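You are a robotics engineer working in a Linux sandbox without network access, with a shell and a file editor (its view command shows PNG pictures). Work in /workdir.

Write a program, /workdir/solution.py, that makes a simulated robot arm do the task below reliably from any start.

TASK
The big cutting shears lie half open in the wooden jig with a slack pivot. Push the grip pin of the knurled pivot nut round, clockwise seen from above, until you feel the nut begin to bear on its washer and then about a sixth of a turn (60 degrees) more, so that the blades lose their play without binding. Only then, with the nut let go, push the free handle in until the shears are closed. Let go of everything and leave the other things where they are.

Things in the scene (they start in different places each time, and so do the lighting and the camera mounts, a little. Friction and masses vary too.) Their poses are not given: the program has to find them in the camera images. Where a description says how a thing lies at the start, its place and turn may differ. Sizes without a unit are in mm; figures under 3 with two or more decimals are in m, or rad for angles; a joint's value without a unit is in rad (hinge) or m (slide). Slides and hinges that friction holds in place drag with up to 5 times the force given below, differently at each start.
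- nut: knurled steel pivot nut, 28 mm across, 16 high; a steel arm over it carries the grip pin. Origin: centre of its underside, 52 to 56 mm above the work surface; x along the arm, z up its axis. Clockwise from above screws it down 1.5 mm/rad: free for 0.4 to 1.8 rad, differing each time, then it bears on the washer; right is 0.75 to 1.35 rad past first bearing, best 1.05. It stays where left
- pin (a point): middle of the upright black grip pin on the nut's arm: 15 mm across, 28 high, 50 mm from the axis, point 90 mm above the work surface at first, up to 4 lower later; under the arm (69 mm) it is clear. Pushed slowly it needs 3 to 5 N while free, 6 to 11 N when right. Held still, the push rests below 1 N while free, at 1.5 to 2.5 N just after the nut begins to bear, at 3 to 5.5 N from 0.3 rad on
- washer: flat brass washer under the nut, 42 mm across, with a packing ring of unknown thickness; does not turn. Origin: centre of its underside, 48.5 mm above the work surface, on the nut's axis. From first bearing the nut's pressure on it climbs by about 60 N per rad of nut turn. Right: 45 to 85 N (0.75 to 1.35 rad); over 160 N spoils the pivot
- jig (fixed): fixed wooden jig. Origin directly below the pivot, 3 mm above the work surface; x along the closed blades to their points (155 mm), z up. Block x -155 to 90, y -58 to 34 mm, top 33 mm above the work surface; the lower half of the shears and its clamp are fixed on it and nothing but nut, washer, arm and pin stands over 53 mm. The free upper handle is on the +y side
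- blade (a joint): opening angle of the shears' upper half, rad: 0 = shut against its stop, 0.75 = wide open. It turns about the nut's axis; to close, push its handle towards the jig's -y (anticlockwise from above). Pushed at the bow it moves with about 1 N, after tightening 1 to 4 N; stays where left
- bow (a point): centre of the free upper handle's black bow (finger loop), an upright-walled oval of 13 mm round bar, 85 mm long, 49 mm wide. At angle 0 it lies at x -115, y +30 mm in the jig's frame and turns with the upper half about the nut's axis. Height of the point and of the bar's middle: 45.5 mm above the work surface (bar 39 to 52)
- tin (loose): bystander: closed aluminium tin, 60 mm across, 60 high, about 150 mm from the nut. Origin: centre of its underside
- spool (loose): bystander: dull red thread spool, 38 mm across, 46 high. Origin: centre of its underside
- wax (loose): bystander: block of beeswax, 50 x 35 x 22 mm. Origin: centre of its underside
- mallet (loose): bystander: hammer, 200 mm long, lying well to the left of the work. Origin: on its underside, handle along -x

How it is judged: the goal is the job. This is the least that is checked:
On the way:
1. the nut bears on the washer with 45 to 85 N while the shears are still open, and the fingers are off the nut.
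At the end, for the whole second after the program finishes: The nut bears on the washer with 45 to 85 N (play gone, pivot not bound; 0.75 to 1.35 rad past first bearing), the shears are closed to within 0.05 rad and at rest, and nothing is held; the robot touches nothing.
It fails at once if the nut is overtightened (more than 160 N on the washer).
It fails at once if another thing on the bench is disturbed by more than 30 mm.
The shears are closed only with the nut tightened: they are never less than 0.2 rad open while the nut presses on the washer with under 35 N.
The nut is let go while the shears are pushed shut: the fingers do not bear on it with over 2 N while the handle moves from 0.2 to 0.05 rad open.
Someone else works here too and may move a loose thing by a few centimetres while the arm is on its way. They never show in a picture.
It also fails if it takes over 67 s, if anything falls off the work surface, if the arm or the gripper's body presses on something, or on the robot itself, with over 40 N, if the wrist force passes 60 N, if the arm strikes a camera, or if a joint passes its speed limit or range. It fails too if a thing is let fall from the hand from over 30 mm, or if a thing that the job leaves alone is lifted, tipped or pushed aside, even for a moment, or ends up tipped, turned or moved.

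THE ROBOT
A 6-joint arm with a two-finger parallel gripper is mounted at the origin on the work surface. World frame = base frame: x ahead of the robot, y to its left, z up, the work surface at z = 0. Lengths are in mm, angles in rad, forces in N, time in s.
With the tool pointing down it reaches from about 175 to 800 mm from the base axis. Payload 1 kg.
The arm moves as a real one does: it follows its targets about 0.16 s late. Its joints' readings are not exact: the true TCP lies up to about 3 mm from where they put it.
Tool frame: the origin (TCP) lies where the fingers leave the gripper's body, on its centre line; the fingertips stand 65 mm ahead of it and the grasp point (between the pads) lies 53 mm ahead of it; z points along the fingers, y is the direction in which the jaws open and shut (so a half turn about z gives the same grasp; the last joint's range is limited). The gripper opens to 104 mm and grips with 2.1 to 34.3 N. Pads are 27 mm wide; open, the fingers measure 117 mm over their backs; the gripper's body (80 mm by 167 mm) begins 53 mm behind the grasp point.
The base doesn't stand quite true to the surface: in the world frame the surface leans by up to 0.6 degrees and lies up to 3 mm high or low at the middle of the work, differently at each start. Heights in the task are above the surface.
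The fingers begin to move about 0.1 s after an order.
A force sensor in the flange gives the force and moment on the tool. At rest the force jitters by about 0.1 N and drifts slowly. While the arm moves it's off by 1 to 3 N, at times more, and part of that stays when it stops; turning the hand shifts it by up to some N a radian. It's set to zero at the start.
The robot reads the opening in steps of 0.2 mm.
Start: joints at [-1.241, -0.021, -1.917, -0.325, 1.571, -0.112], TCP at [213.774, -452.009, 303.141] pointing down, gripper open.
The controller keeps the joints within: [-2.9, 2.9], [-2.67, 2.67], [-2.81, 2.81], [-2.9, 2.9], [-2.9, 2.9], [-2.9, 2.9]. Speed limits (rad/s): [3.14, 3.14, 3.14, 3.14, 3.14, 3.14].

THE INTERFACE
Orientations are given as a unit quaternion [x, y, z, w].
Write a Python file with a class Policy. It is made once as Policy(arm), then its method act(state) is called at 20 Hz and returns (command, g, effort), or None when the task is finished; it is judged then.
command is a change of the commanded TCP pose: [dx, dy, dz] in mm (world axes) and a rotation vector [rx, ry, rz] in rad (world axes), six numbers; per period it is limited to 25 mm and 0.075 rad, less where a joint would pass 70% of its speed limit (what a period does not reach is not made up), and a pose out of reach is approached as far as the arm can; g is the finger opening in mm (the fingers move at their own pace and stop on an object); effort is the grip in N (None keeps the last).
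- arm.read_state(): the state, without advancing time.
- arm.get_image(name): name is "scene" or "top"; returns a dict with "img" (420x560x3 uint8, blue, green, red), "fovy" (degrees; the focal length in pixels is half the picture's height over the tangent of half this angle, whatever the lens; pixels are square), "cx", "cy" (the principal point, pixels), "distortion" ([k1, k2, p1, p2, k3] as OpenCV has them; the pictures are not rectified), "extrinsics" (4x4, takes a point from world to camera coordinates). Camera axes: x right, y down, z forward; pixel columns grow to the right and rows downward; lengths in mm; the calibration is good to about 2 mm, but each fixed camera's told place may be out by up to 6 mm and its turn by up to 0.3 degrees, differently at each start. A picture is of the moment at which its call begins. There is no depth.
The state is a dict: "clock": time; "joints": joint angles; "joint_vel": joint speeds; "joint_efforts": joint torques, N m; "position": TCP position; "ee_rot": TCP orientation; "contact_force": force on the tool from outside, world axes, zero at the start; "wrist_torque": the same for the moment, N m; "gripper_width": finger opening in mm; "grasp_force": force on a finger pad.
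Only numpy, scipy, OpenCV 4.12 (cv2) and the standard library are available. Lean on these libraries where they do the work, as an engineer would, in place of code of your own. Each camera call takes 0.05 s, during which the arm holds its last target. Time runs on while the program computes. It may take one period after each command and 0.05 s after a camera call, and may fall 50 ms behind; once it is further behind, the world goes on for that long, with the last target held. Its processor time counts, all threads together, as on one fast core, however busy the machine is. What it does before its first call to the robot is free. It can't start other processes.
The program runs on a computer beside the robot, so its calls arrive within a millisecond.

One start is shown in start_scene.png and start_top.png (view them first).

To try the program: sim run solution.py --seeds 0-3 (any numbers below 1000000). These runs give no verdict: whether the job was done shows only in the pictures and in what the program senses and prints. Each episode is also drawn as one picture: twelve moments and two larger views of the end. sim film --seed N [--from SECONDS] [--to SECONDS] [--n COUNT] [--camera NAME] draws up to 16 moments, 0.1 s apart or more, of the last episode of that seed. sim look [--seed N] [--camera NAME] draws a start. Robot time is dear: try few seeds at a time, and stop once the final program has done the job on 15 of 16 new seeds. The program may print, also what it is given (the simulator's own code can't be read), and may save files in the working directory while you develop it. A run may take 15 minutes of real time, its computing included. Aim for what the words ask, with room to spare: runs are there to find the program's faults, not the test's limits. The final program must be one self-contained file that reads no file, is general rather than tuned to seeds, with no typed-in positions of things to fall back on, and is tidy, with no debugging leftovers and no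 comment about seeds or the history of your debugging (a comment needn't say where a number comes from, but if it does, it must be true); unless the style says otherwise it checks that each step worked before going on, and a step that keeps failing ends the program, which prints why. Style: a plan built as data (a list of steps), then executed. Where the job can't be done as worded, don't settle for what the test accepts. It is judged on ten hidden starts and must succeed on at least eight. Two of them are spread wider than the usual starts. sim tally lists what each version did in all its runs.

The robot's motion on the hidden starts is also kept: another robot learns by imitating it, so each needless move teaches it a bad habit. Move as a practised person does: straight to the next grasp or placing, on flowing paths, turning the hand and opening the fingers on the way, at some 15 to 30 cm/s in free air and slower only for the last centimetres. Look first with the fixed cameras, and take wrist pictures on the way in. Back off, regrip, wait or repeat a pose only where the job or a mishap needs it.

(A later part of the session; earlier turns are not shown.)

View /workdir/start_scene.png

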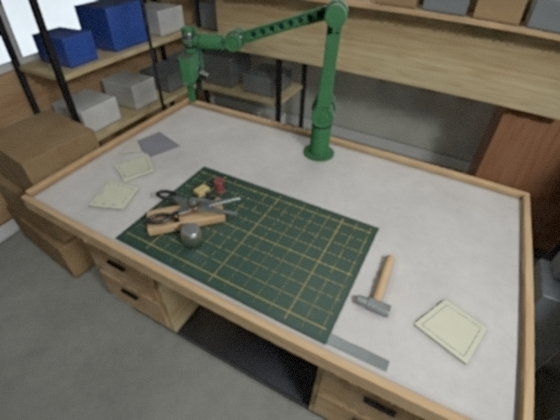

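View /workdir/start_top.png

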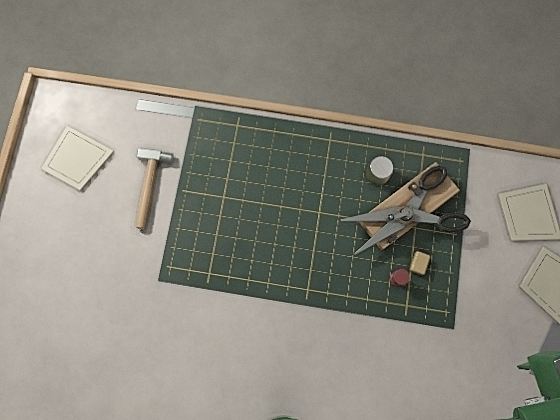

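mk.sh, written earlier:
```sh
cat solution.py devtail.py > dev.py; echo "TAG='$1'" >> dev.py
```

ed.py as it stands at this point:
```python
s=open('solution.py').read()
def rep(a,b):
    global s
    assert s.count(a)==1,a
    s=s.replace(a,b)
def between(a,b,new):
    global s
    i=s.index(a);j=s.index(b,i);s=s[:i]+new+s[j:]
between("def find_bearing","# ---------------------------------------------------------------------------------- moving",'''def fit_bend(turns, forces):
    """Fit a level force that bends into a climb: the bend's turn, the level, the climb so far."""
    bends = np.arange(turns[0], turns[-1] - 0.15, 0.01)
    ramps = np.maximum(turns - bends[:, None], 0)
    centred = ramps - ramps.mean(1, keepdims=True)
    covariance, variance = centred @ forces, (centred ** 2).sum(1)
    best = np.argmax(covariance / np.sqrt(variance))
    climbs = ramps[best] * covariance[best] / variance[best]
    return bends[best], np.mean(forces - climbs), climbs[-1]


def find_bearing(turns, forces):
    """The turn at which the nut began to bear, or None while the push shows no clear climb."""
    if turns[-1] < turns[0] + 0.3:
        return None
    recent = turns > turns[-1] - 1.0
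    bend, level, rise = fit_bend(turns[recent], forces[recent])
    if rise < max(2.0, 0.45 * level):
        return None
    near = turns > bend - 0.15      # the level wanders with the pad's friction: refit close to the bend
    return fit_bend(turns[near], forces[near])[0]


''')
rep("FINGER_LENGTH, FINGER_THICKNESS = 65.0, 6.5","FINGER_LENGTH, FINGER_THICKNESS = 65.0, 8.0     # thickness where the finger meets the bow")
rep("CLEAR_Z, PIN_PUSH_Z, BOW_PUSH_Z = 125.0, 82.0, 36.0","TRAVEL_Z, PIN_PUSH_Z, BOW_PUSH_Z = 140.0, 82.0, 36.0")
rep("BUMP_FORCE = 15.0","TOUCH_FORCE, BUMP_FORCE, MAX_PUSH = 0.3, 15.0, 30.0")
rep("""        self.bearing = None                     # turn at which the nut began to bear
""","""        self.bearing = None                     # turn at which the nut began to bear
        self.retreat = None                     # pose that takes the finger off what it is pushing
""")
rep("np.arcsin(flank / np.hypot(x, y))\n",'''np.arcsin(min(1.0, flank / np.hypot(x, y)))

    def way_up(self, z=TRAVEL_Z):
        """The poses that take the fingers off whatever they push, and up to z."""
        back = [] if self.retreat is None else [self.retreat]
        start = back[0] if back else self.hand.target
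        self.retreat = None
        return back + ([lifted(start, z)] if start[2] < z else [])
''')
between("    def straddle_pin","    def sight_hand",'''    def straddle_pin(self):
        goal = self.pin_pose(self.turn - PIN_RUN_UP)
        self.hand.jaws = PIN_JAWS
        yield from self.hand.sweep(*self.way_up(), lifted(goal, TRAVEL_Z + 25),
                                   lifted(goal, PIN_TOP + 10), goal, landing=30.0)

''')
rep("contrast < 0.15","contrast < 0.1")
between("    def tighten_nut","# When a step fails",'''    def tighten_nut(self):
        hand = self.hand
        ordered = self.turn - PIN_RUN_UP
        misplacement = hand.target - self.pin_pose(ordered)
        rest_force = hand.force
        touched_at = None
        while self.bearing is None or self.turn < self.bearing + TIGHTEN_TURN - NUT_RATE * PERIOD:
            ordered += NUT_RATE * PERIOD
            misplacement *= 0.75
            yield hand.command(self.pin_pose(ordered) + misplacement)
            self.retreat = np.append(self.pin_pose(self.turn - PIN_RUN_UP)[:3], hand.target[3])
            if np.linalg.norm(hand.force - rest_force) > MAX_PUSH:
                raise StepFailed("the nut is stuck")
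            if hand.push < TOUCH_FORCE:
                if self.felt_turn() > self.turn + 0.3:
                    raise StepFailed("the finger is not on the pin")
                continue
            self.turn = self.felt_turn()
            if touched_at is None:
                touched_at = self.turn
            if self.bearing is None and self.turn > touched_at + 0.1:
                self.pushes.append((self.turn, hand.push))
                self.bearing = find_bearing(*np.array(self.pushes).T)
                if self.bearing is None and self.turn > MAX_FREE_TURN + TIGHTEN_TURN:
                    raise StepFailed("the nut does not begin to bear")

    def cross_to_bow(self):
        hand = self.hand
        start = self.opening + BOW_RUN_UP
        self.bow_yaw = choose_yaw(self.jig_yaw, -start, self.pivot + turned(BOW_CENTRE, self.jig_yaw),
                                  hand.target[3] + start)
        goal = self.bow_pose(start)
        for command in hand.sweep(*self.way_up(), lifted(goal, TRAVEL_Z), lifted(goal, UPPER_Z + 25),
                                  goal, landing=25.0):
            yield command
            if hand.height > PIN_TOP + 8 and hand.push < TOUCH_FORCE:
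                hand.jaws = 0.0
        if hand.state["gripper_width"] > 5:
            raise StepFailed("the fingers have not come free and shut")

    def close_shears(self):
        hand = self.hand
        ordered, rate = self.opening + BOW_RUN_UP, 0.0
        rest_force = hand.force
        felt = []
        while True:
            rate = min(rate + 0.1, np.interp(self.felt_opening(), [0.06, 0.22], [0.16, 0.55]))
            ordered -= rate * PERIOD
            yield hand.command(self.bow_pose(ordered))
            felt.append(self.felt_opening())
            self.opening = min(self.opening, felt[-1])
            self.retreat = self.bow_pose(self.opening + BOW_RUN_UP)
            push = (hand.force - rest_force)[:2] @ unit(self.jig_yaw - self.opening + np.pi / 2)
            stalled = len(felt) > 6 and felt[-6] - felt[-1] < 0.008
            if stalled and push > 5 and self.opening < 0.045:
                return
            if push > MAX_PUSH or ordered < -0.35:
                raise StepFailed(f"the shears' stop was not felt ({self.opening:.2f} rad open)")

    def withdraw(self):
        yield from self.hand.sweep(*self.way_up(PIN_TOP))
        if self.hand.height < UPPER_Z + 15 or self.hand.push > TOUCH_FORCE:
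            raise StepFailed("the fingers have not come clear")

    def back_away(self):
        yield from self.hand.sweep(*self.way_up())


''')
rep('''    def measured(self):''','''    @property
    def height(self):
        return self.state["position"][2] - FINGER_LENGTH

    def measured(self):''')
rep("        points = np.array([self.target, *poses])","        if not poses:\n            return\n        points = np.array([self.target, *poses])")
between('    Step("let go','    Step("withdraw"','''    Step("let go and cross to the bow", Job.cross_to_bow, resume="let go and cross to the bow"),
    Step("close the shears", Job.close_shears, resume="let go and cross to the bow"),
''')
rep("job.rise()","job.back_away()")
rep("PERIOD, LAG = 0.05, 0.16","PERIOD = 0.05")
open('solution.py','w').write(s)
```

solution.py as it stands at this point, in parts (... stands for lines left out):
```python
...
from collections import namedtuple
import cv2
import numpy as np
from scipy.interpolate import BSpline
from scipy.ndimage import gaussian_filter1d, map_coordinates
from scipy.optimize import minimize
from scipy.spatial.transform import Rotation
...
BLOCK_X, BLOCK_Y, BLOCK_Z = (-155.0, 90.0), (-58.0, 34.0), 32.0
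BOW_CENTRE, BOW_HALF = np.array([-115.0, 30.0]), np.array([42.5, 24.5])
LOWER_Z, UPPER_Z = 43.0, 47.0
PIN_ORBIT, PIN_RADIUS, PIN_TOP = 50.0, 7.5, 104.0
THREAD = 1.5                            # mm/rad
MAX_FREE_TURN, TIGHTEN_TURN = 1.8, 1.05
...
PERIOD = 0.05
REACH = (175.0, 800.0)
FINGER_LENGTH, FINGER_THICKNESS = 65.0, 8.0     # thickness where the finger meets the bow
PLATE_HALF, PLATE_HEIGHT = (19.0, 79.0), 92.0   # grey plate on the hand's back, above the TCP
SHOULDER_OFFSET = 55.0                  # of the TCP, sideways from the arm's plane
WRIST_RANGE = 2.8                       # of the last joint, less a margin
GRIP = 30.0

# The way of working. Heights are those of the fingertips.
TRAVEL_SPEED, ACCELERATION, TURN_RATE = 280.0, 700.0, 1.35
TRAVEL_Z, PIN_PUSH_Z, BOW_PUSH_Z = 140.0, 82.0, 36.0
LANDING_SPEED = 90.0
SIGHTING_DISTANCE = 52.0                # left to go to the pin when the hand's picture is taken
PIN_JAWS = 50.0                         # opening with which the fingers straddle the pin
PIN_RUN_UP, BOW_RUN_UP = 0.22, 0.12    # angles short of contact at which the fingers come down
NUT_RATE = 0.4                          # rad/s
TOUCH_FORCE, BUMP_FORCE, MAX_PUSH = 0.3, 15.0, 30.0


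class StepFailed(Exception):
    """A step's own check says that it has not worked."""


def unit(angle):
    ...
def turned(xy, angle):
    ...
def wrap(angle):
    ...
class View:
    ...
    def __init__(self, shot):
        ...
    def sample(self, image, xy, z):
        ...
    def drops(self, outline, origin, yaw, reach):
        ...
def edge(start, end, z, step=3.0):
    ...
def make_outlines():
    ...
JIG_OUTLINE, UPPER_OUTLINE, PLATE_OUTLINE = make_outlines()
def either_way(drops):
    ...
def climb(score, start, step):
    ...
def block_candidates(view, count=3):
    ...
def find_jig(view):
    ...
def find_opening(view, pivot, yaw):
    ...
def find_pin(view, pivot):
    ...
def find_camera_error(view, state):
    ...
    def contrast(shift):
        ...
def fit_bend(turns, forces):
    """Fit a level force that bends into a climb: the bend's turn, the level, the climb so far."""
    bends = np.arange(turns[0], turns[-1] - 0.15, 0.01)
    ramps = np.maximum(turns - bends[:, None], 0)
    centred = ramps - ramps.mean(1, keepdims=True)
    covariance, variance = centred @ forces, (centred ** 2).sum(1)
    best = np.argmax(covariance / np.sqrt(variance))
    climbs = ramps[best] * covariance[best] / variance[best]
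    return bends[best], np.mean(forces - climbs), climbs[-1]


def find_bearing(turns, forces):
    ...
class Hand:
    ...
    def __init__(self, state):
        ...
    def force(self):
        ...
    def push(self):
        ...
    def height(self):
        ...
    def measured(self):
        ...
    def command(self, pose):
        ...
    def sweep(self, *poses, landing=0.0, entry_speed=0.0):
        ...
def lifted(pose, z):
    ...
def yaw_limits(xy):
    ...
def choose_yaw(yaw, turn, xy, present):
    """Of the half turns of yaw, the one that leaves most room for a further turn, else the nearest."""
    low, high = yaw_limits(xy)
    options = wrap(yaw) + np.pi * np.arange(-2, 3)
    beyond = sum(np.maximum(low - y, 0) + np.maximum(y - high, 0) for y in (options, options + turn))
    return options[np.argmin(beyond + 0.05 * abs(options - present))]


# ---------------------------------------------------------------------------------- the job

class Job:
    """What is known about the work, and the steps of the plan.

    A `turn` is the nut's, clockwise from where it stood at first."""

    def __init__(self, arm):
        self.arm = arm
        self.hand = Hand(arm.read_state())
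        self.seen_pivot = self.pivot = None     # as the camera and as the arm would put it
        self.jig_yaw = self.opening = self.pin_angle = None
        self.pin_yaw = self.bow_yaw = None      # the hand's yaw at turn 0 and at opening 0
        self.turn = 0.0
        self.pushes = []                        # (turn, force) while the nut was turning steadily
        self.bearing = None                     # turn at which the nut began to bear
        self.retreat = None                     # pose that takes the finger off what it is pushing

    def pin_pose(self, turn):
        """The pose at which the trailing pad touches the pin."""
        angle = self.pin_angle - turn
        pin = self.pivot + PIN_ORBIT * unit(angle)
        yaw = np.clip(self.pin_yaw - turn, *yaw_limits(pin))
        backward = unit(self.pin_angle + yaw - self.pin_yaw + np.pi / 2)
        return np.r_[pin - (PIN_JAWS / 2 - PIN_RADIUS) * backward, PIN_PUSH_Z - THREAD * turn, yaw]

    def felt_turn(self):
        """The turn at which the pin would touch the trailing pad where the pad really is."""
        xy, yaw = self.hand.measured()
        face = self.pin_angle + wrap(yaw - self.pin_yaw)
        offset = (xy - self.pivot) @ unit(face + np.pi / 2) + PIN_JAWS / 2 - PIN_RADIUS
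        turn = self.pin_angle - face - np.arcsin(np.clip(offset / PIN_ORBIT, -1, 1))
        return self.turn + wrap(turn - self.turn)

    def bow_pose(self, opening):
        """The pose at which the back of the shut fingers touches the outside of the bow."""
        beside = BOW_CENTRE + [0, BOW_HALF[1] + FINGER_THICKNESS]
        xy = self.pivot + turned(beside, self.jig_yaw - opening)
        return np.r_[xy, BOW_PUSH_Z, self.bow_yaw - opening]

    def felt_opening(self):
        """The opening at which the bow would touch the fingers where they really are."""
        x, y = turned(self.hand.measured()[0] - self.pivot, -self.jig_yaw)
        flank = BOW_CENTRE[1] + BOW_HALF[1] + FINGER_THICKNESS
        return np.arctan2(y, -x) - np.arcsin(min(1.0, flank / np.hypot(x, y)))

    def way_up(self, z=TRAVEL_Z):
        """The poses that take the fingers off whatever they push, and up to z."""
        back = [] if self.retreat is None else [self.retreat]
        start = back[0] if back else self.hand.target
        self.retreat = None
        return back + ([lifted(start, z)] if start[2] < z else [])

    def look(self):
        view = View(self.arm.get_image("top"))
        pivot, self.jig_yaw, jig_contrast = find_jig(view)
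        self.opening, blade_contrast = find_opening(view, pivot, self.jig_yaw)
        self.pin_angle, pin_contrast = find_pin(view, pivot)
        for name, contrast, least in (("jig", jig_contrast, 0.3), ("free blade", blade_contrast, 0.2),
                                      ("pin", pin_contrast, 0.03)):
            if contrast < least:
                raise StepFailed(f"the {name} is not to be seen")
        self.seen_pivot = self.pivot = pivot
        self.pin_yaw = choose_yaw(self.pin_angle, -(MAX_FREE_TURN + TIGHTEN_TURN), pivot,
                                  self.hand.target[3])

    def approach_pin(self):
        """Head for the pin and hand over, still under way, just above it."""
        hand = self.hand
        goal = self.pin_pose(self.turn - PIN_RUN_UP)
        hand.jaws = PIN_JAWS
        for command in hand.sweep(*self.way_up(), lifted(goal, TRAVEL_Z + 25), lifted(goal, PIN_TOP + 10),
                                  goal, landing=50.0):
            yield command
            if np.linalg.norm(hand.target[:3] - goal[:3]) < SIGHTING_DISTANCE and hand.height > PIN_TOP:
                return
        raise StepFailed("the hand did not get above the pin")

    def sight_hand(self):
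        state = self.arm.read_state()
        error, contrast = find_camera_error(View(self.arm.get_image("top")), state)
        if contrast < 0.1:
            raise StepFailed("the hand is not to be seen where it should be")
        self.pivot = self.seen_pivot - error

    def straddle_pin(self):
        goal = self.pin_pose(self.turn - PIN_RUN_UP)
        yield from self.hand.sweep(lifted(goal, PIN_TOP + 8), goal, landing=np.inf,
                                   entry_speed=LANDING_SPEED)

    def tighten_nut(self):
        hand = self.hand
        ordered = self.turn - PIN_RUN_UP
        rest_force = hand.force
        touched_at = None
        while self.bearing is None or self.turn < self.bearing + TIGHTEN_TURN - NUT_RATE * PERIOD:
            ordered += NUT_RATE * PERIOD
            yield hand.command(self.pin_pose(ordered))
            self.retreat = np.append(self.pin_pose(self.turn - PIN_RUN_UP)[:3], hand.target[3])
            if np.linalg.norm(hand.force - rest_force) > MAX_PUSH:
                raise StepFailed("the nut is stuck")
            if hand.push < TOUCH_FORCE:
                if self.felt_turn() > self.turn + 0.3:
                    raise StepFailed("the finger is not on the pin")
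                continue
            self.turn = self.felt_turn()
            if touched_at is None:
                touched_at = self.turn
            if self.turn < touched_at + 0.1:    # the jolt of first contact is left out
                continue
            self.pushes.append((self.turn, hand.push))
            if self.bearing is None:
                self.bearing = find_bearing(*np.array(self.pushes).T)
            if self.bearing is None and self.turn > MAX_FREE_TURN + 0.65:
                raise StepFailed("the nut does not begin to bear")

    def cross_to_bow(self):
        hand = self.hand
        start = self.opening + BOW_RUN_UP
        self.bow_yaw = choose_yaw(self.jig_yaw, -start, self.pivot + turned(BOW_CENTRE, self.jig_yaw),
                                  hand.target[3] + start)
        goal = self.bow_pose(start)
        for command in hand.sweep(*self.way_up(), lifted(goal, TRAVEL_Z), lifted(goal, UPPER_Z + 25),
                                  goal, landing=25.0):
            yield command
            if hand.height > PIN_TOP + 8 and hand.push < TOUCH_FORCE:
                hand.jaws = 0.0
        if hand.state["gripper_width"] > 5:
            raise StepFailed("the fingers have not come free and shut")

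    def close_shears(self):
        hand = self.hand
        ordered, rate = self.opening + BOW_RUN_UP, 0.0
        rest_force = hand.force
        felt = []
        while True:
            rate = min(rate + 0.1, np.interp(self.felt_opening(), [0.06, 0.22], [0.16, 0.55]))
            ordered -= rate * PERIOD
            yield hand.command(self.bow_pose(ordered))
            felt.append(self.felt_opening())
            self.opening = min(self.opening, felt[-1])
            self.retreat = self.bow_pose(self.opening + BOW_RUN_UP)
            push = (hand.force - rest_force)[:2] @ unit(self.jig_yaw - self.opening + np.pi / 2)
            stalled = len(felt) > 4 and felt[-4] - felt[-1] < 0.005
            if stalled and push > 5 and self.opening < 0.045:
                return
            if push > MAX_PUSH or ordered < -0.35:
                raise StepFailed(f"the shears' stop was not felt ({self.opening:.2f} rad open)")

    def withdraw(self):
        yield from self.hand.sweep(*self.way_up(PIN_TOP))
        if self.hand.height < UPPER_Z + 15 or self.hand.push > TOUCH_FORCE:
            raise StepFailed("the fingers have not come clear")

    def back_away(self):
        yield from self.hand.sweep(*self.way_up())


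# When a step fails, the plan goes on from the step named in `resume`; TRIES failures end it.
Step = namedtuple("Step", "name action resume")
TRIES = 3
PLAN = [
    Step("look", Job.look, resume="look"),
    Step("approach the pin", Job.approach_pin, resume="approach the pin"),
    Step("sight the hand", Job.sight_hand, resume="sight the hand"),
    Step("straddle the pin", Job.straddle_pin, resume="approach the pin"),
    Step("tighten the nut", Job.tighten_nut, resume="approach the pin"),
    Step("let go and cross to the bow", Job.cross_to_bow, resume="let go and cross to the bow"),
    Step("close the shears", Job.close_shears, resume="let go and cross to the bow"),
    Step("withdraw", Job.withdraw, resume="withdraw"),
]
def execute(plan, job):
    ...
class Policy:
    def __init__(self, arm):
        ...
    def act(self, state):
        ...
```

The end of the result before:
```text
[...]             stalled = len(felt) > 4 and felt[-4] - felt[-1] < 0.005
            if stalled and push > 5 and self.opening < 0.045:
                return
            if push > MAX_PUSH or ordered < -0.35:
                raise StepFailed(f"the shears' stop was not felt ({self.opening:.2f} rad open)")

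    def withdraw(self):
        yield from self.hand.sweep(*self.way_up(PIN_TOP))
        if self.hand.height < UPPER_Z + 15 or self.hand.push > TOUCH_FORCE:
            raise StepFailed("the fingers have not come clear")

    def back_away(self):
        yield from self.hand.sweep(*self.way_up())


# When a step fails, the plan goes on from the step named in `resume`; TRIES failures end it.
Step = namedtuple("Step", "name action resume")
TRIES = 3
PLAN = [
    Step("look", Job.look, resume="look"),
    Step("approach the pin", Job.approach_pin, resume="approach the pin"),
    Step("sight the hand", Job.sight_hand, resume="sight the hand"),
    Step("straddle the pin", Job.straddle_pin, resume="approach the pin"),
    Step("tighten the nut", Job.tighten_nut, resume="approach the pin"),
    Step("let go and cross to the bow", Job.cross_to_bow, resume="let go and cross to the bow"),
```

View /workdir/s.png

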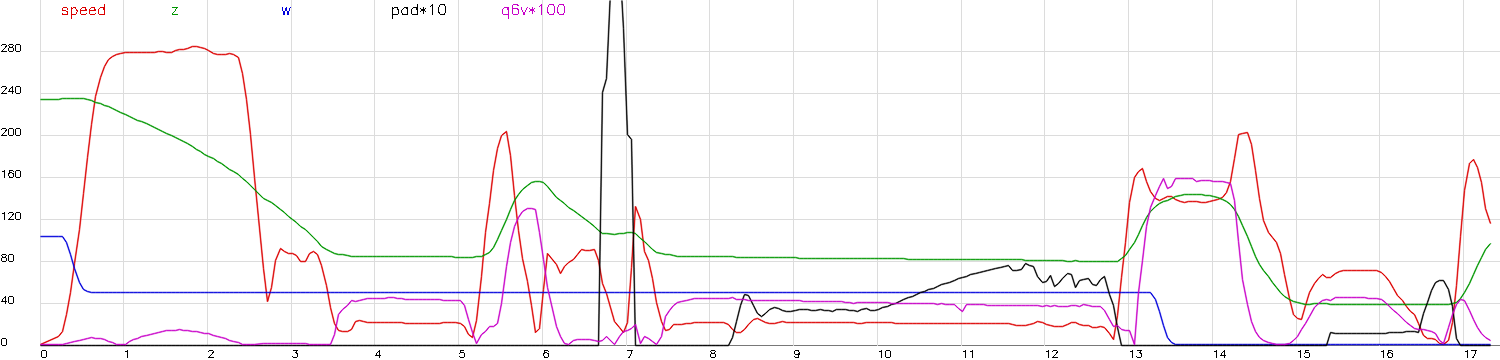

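```bash
cd /workdir; cat > ed5.py <<'E'
exec(open('ed.py').read().split('between("def find_bearing"')[0])
rep("""            yield command
            if np.linalg.norm(hand.target[:3] - goal[:3]) < SIGHTING_DISTANCE and hand.height > PIN_TOP:
                return
        raise StepFailed("the hand did not get above the pin")
""","""            yield command
            descending = command[0][2] < -1.0
            if descending and np.linalg.norm(hand.target[:3] - goal[:3]) < SIGHTING_DISTANCE:
                break
        if np.linalg.norm(hand.measured()[0] - goal[:2]) > 60 or hand.height < PIN_TOP:
            raise StepFailed("the hand did not get above the pin")
""")
rep("0.3, 15.0, 30.0","0.3, 10.0, 30.0")
rep("np.arange(turns[0], turns[-1] - 0.15, 0.01)","np.arange(turns[0], max(turns[-1] - 0.15, turns[0] + 0.005), 0.01)")
rep("0.22, 0.12    #","0.22, 0.12     #")
open('solution.py','w').write(s)
E
python3 ed5.py; tail -n 7 dev.py > inj.txt; sh mk.sh e; grep -v '^TAG' inj.txt >> dev.py; sim run dev.py --seeds 105
python3 - <<'E'
import pickle,glob,numpy as np
for f in glob.glob('/workdir/logs/[ce]_*'):
    i,L,S=pickle.load(open(f,'rb'));g=[l for l in L if l['step']=='tighten_nut'][0]['cmd']
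    print(f,[round(float(np.linalg.norm(s[0]['position'][:2]-g[:2]))) for s in S[1:-2]])
E
```

```text
seed 105: ran (19.47 s, 0.12 s of it while the program computed)
  peaks (forces smoothed over 0.04 s; joint_speed as a share of its limit): {'wrist_N': 46.85, 'joint_speed': 0.51}
  printed:
    'tighten the nut' failed: the finger is not on the pin
    'straddle the pin' failed: the fingers came down on something
    Done: the nut bore after 0.76 rad and was turned 1.03 rad more, at 6.8 N; the handle met its stop at -0.005 rad.
    /workdir/logs/e_535_30.pkl [7.2 9.1] open -0.005
seed 105 drawn, picture: /workdir/pics/film_37_105.png
1 run
/workdir/logs/c_568_-75.pkl [9, 2]
/workdir/logs/e_535_30.pkl [29, 3, 35]
/workdir/logs/c_588_39.pkl [9, 2]
```

```bash
cd /workdir; sim run solution.py --seeds 2000-2015 > final.txt; grep -v -e drawn -e printed final.txt | sed 's/peaks (.*limit)://'; python3 - <<'E'
import cv2,re,numpy as np
fs=re.findall(r'picture: (\S+)',open('final.txt').read());T=[]
for f in fs:
    im=cv2.imread(f);a=im[675+100:675+350,170:500];b=im[675+140:675+320,600+130:600+368]
    t=np.hstack([cv2.resize(a,None,fx=1.6,fy=1.6,interpolation=cv2.INTER_CUBIC),cv2.resize(b,(528,400),interpolation=cv2.INTER_CUBIC)]);cv2.putText(t,f[-8:-4],(5,20),0,.7,(0,255,255),2);T.append(t)
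for n,k in(('m',0),('s',8)):cv2.imwrite(n+'.png',np.vstack([np.hstack(T[i:i+2]) for i in range(k,k+8,2)]))
E
sim tally
```

View /workdir/m.png

View /workdir/s.png

```text
seed 2000: ran (15.72 s, 0.17 s of it while the program computed)
   {'wrist_N': 9.67, 'joint_speed': 0.35}
    Done: the nut bore after 1.00 rad and was turned 1.04 rad more, at 6.3 N; the handle met its stop at -0.005 rad.
seed 2001: ran (16.17 s, 0.07 s of it while the program computed)
   {'wrist_N': 8.62, 'joint_speed': 0.49}
    Done: the nut bore after 1.25 rad and was turned 1.03 rad more, at 5.7 N; the handle met its stop at 0.009 rad.
seed 2002: ran (17.32 s, 0.07 s of it while the program computed)
   {'wrist_N': 9.83, 'joint_speed': 0.31}
    Done: the nut bore after 1.63 rad and was turned 1.05 rad more, at 7.9 N; the handle met its stop at -0.019 rad.
seed 2003: ran (13.49 s, 0.14 s of it while the program computed)
   {'wrist_N': 11.24, 'joint_speed': 0.52}
    Done: the nut bore after 0.49 rad and was turned 1.04 rad more, at 9.0 N; the handle met its stop at 0.010 rad.
seed 2004: ran (14.84 s, 0.09 s of it while the program computed)
   {'wrist_N': 9.68, 'joint_speed': 0.51}
    Done: the nut bore after 0.97 rad and was turned 1.03 rad more, at 5.7 N; the handle met its stop at 0.012 rad.
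seed 2005: ran (16.98 s, 0.13 s of it while the program computed)
   {'wrist_N': 10.06, 'joint_speed': 0.49}
    Done: the nut bore after 1.41 rad and was turned 1.04 rad more, at 8.8 N; the handle met its stop at 0.001 rad.
seed 2006: ran (15.37 s, 0.22 s of it while the program computed)
   {'wrist_N': 10.85, 'joint_speed': 0.5}
    Done: the nut bore after 1.10 rad and was turned 1.03 rad more, at 6.0 N; the handle met its stop at 0.001 rad.
seed 2007: ran (16.45 s, 0.1 s of it while the program computed)
   {'wrist_N': 11.16, 'joint_speed': 0.48}
    Done: the nut bore after 1.44 rad and was turned 1.04 rad more, at 10.3 N; the handle met its stop at 0.020 rad.
seed 2008: ran (15.98 s, 0.13 s of it while the program computed)
   {'wrist_N': 12.03, 'joint_speed': 0.34}
    Done: the nut bore after 1.08 rad and was turned 1.04 rad more, at 9.1 N; the handle met its stop at -0.031 rad.
seed 2009: ran (16.71 s, 0.11 s of it while the program computed)
   {'wrist_N': 10.44, 'joint_speed': 0.35}
    Done: the nut bore after 1.32 rad and was turned 1.04 rad more, at 6.5 N; the handle met its stop at -0.006 rad.
seed 2010: ran (17.12 s, 0.12 s of it while the program computed)
   {'wrist_N': 11.91, 'joint_speed': 0.49}
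    Done: the nut bore after 1.48 rad and was turned 1.04 rad more, at 9.2 N; the handle met its stop at -0.006 rad.
seed 2011: ran (16.17 s, 0.12 s of it while the program computed)
   {'wrist_N': 9.05, 'joint_speed': 0.49}
    Done: the nut bore after 1.41 rad and was turned 1.03 rad more, at 6.9 N; the handle met its stop at 0.002 rad.
seed 2012: ran (15.2 s, 0.1 s of it while the program computed)
   {'wrist_N': 8.94, 'joint_speed': 0.49}
    Done: the nut bore after 1.06 rad and was turned 1.03 rad more, at 5.9 N; the handle met its stop at 0.005 rad.
seed 2013: ran (16.55 s, 0.15 s of it while the program computed)
   {'wrist_N': 8.44, 'joint_speed': 0.48}
    Done: the nut bore after 1.47 rad and was turned 1.04 rad more, at 6.7 N; the handle met its stop at -0.003 rad.
seed 2014: ran (14.76 s, 0.16 s of it while the program computed)
   {'wrist_N': 11.81, 'joint_speed': 0.51}
    Done: the nut bore after 0.77 rad and was turned 1.03 rad more, at 6.1 N; the handle met its stop at -0.009 rad.
seed 2015: ran (14.81 s, 0.16 s of it while the program computed)
   {'wrist_N': 10.19, 'joint_speed': 0.5}
    Done: the nut bore after 0.96 rad and was turned 1.04 rad more, at 5.7 N; the handle met its stop at 0.008 rad.
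16 run
version 1, grab.py: 2 runs, on seeds 0-1; peak wrist force 0 N, highest fall 0 mm, largest shift of a thing to be left alone 0 mm
version 2, grab.py: 14 runs, on seeds 2-15; peak wrist force 0 N, highest fall 0 mm, largest shift of a thing to be left alone 0 mm
version 3, exp.py: 2 runs, on seeds 4-5; peak wrist force 17 N, highest fall 0 mm, largest shift of a thing to be left alone 0 mm
version 4, exp.py: 3 runs, on seeds 3-5; peak wrist force 13 N, highest fall 0 mm, largest shift of a thing to be left alone 0 mm
version 5, dev.py: 4 runs, on seeds 0-3; peak wrist force 11 N, highest fall 0 mm, largest shift of a thing to be left alone 0 mm
version 6, dev.py: 8 runs, on seeds 100-107; peak wrist force 17 N, highest fall 0 mm, largest shift of a thing to be left alone 0 mm
version 7, dev.py: 2 runs, on seeds 102-103; peak wrist force 15 N, highest fall 0 mm, largest shift of a thing to be left alone 0 mm
version 8, dev.py: 1 runs, on seeds 105; peak wrist force 50 N, highest fall 0 mm, largest shift of a thing to be left alone 0 mm
version 9, dev.py: 1 runs, on seeds 105; peak wrist force 47 N, highest fall 0 mm, largest shift of a thing to be left alone 0 mm
version 10, solution.py as it stands: 16 runs, on seeds 2000-2015; peak wrist force 12 N, highest fall 0 mm, largest shift of a thing to be left alone 0 mm
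```

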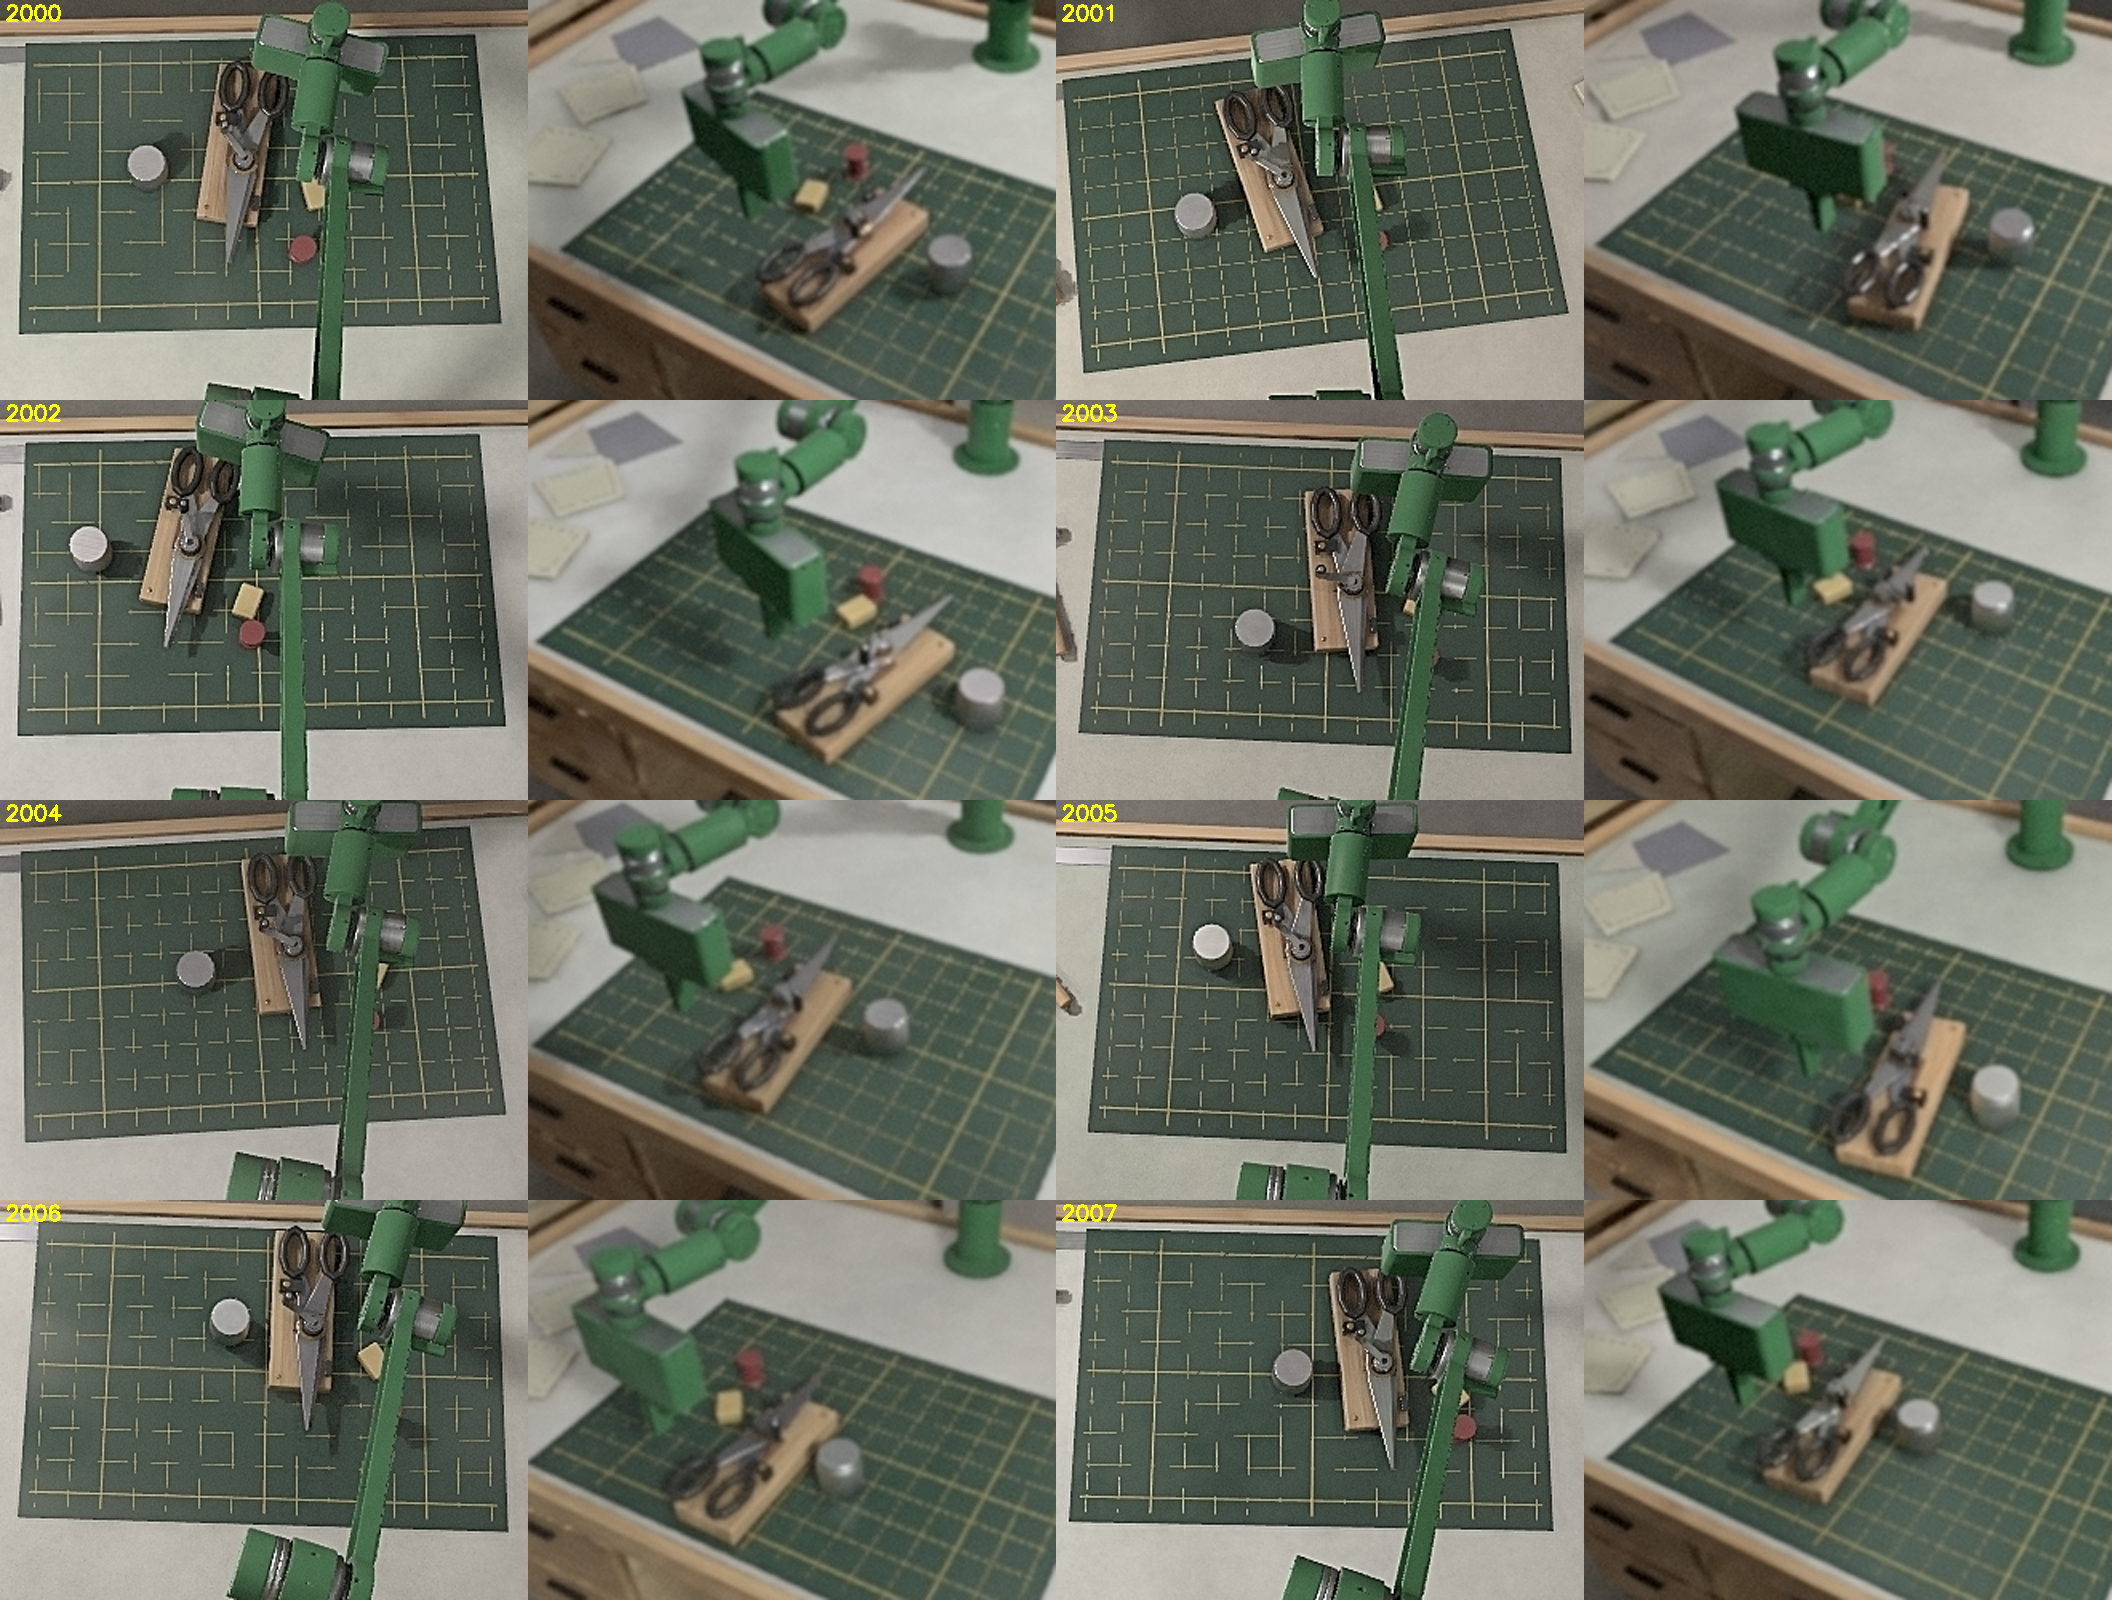

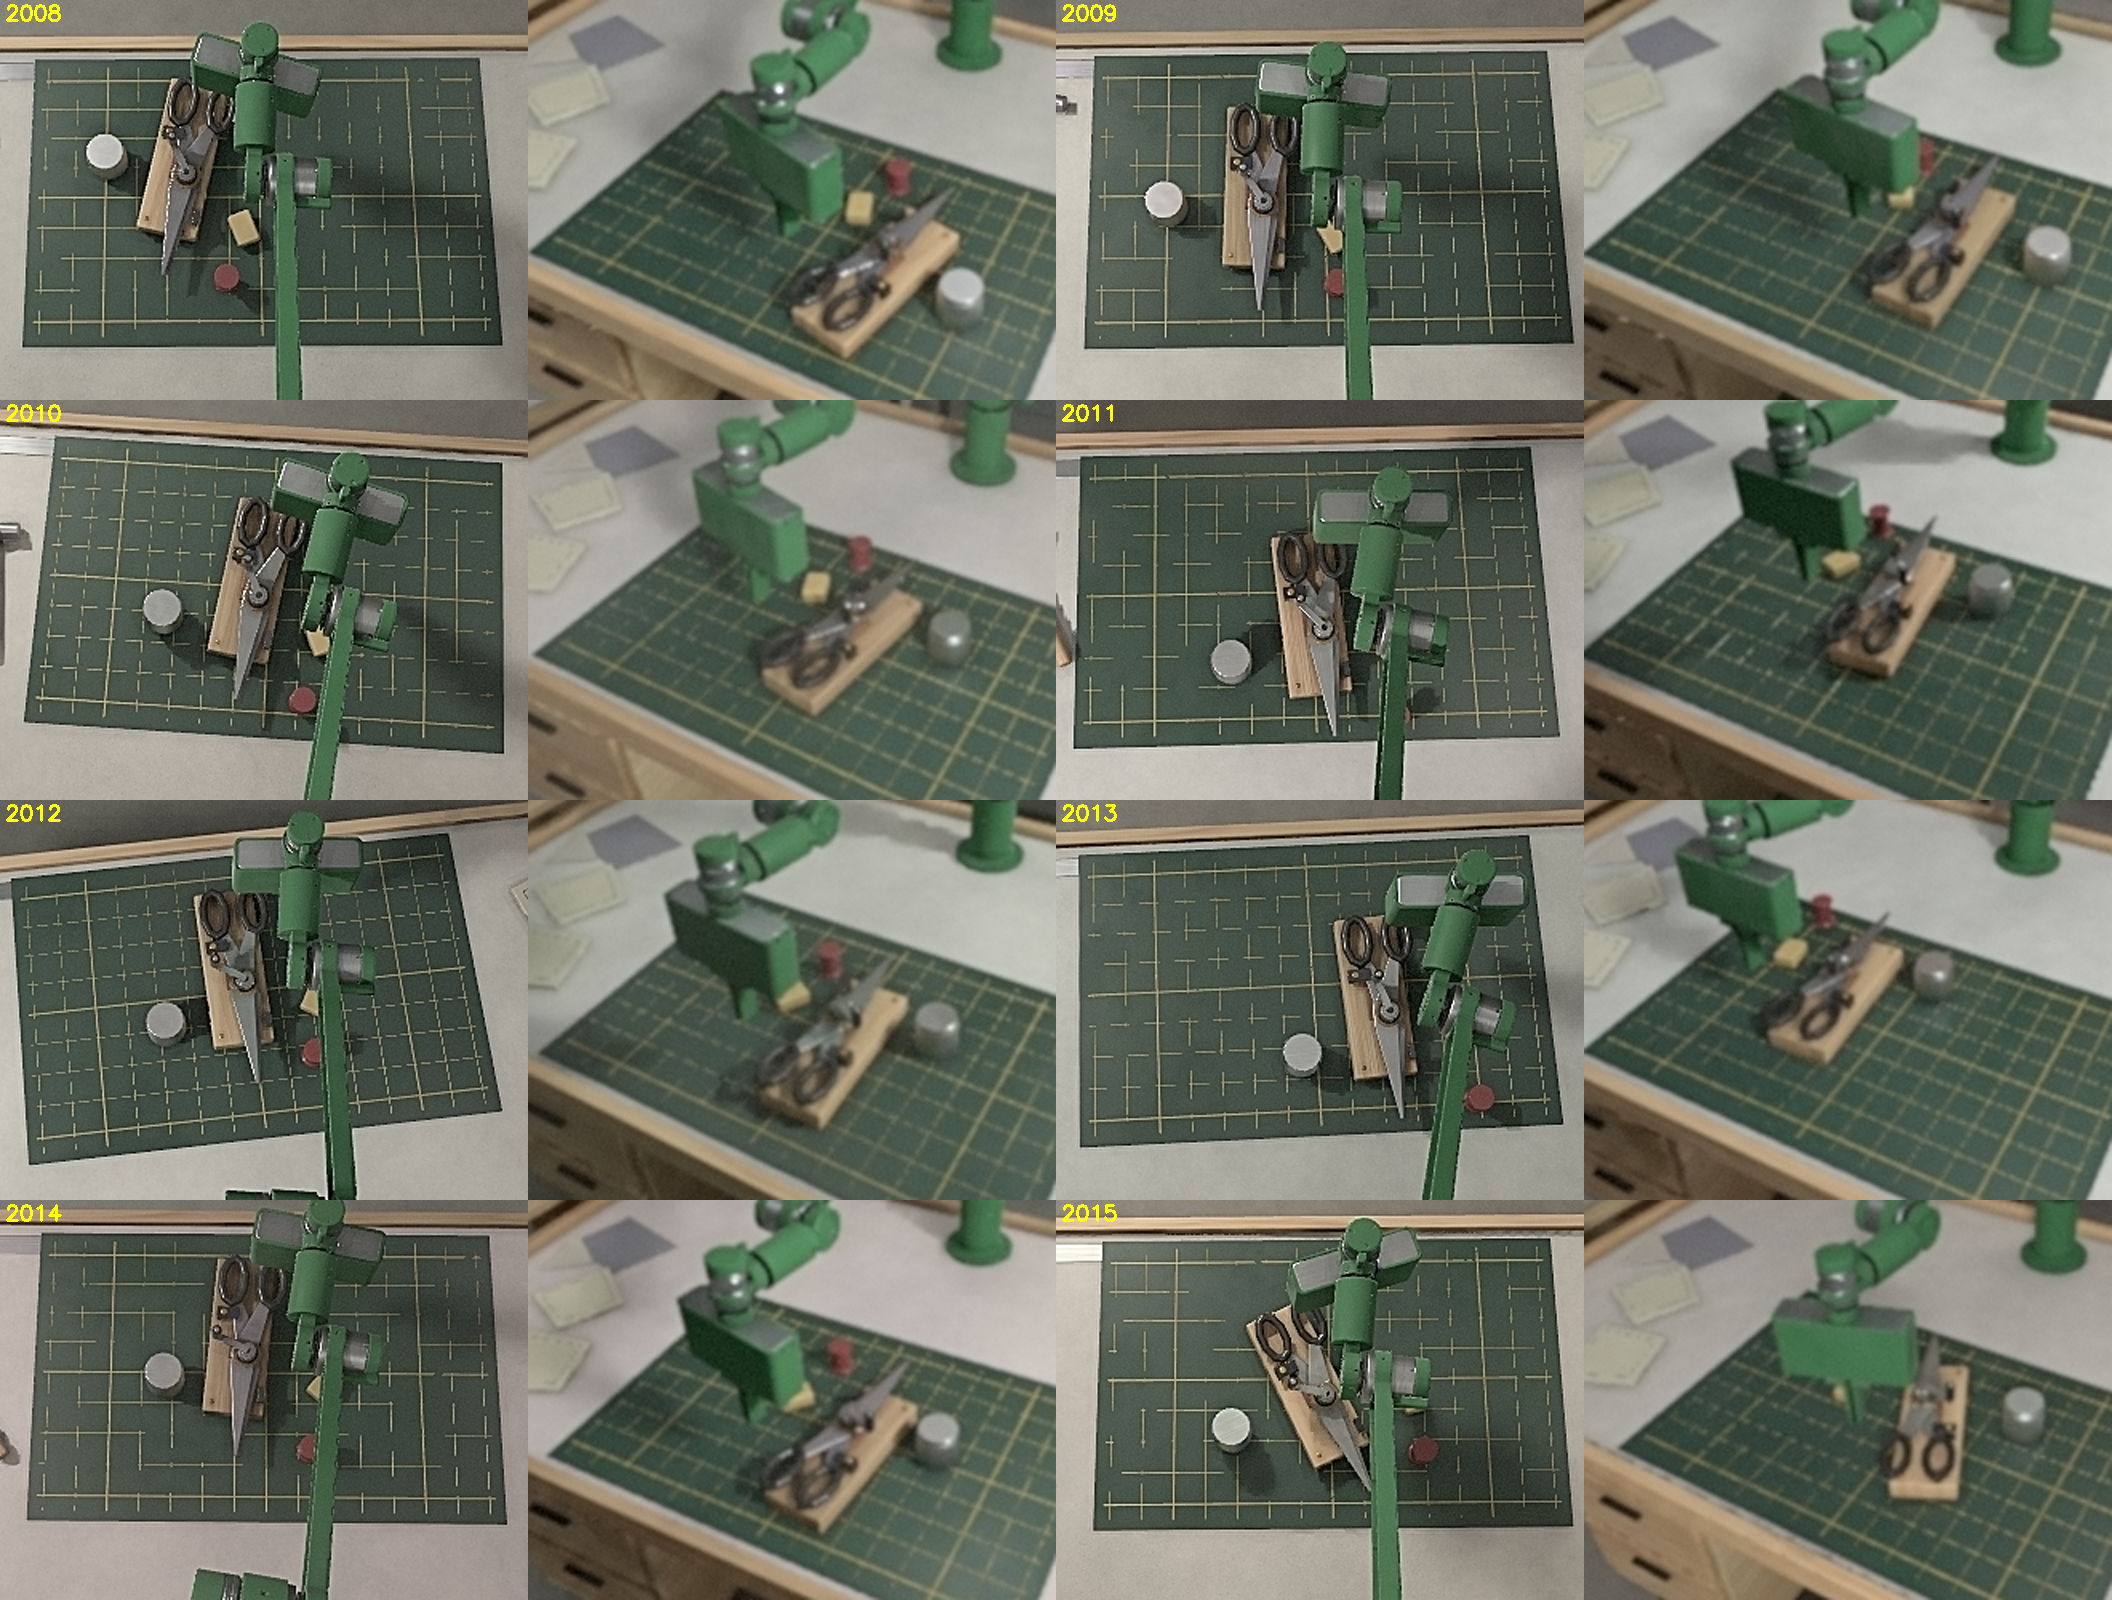

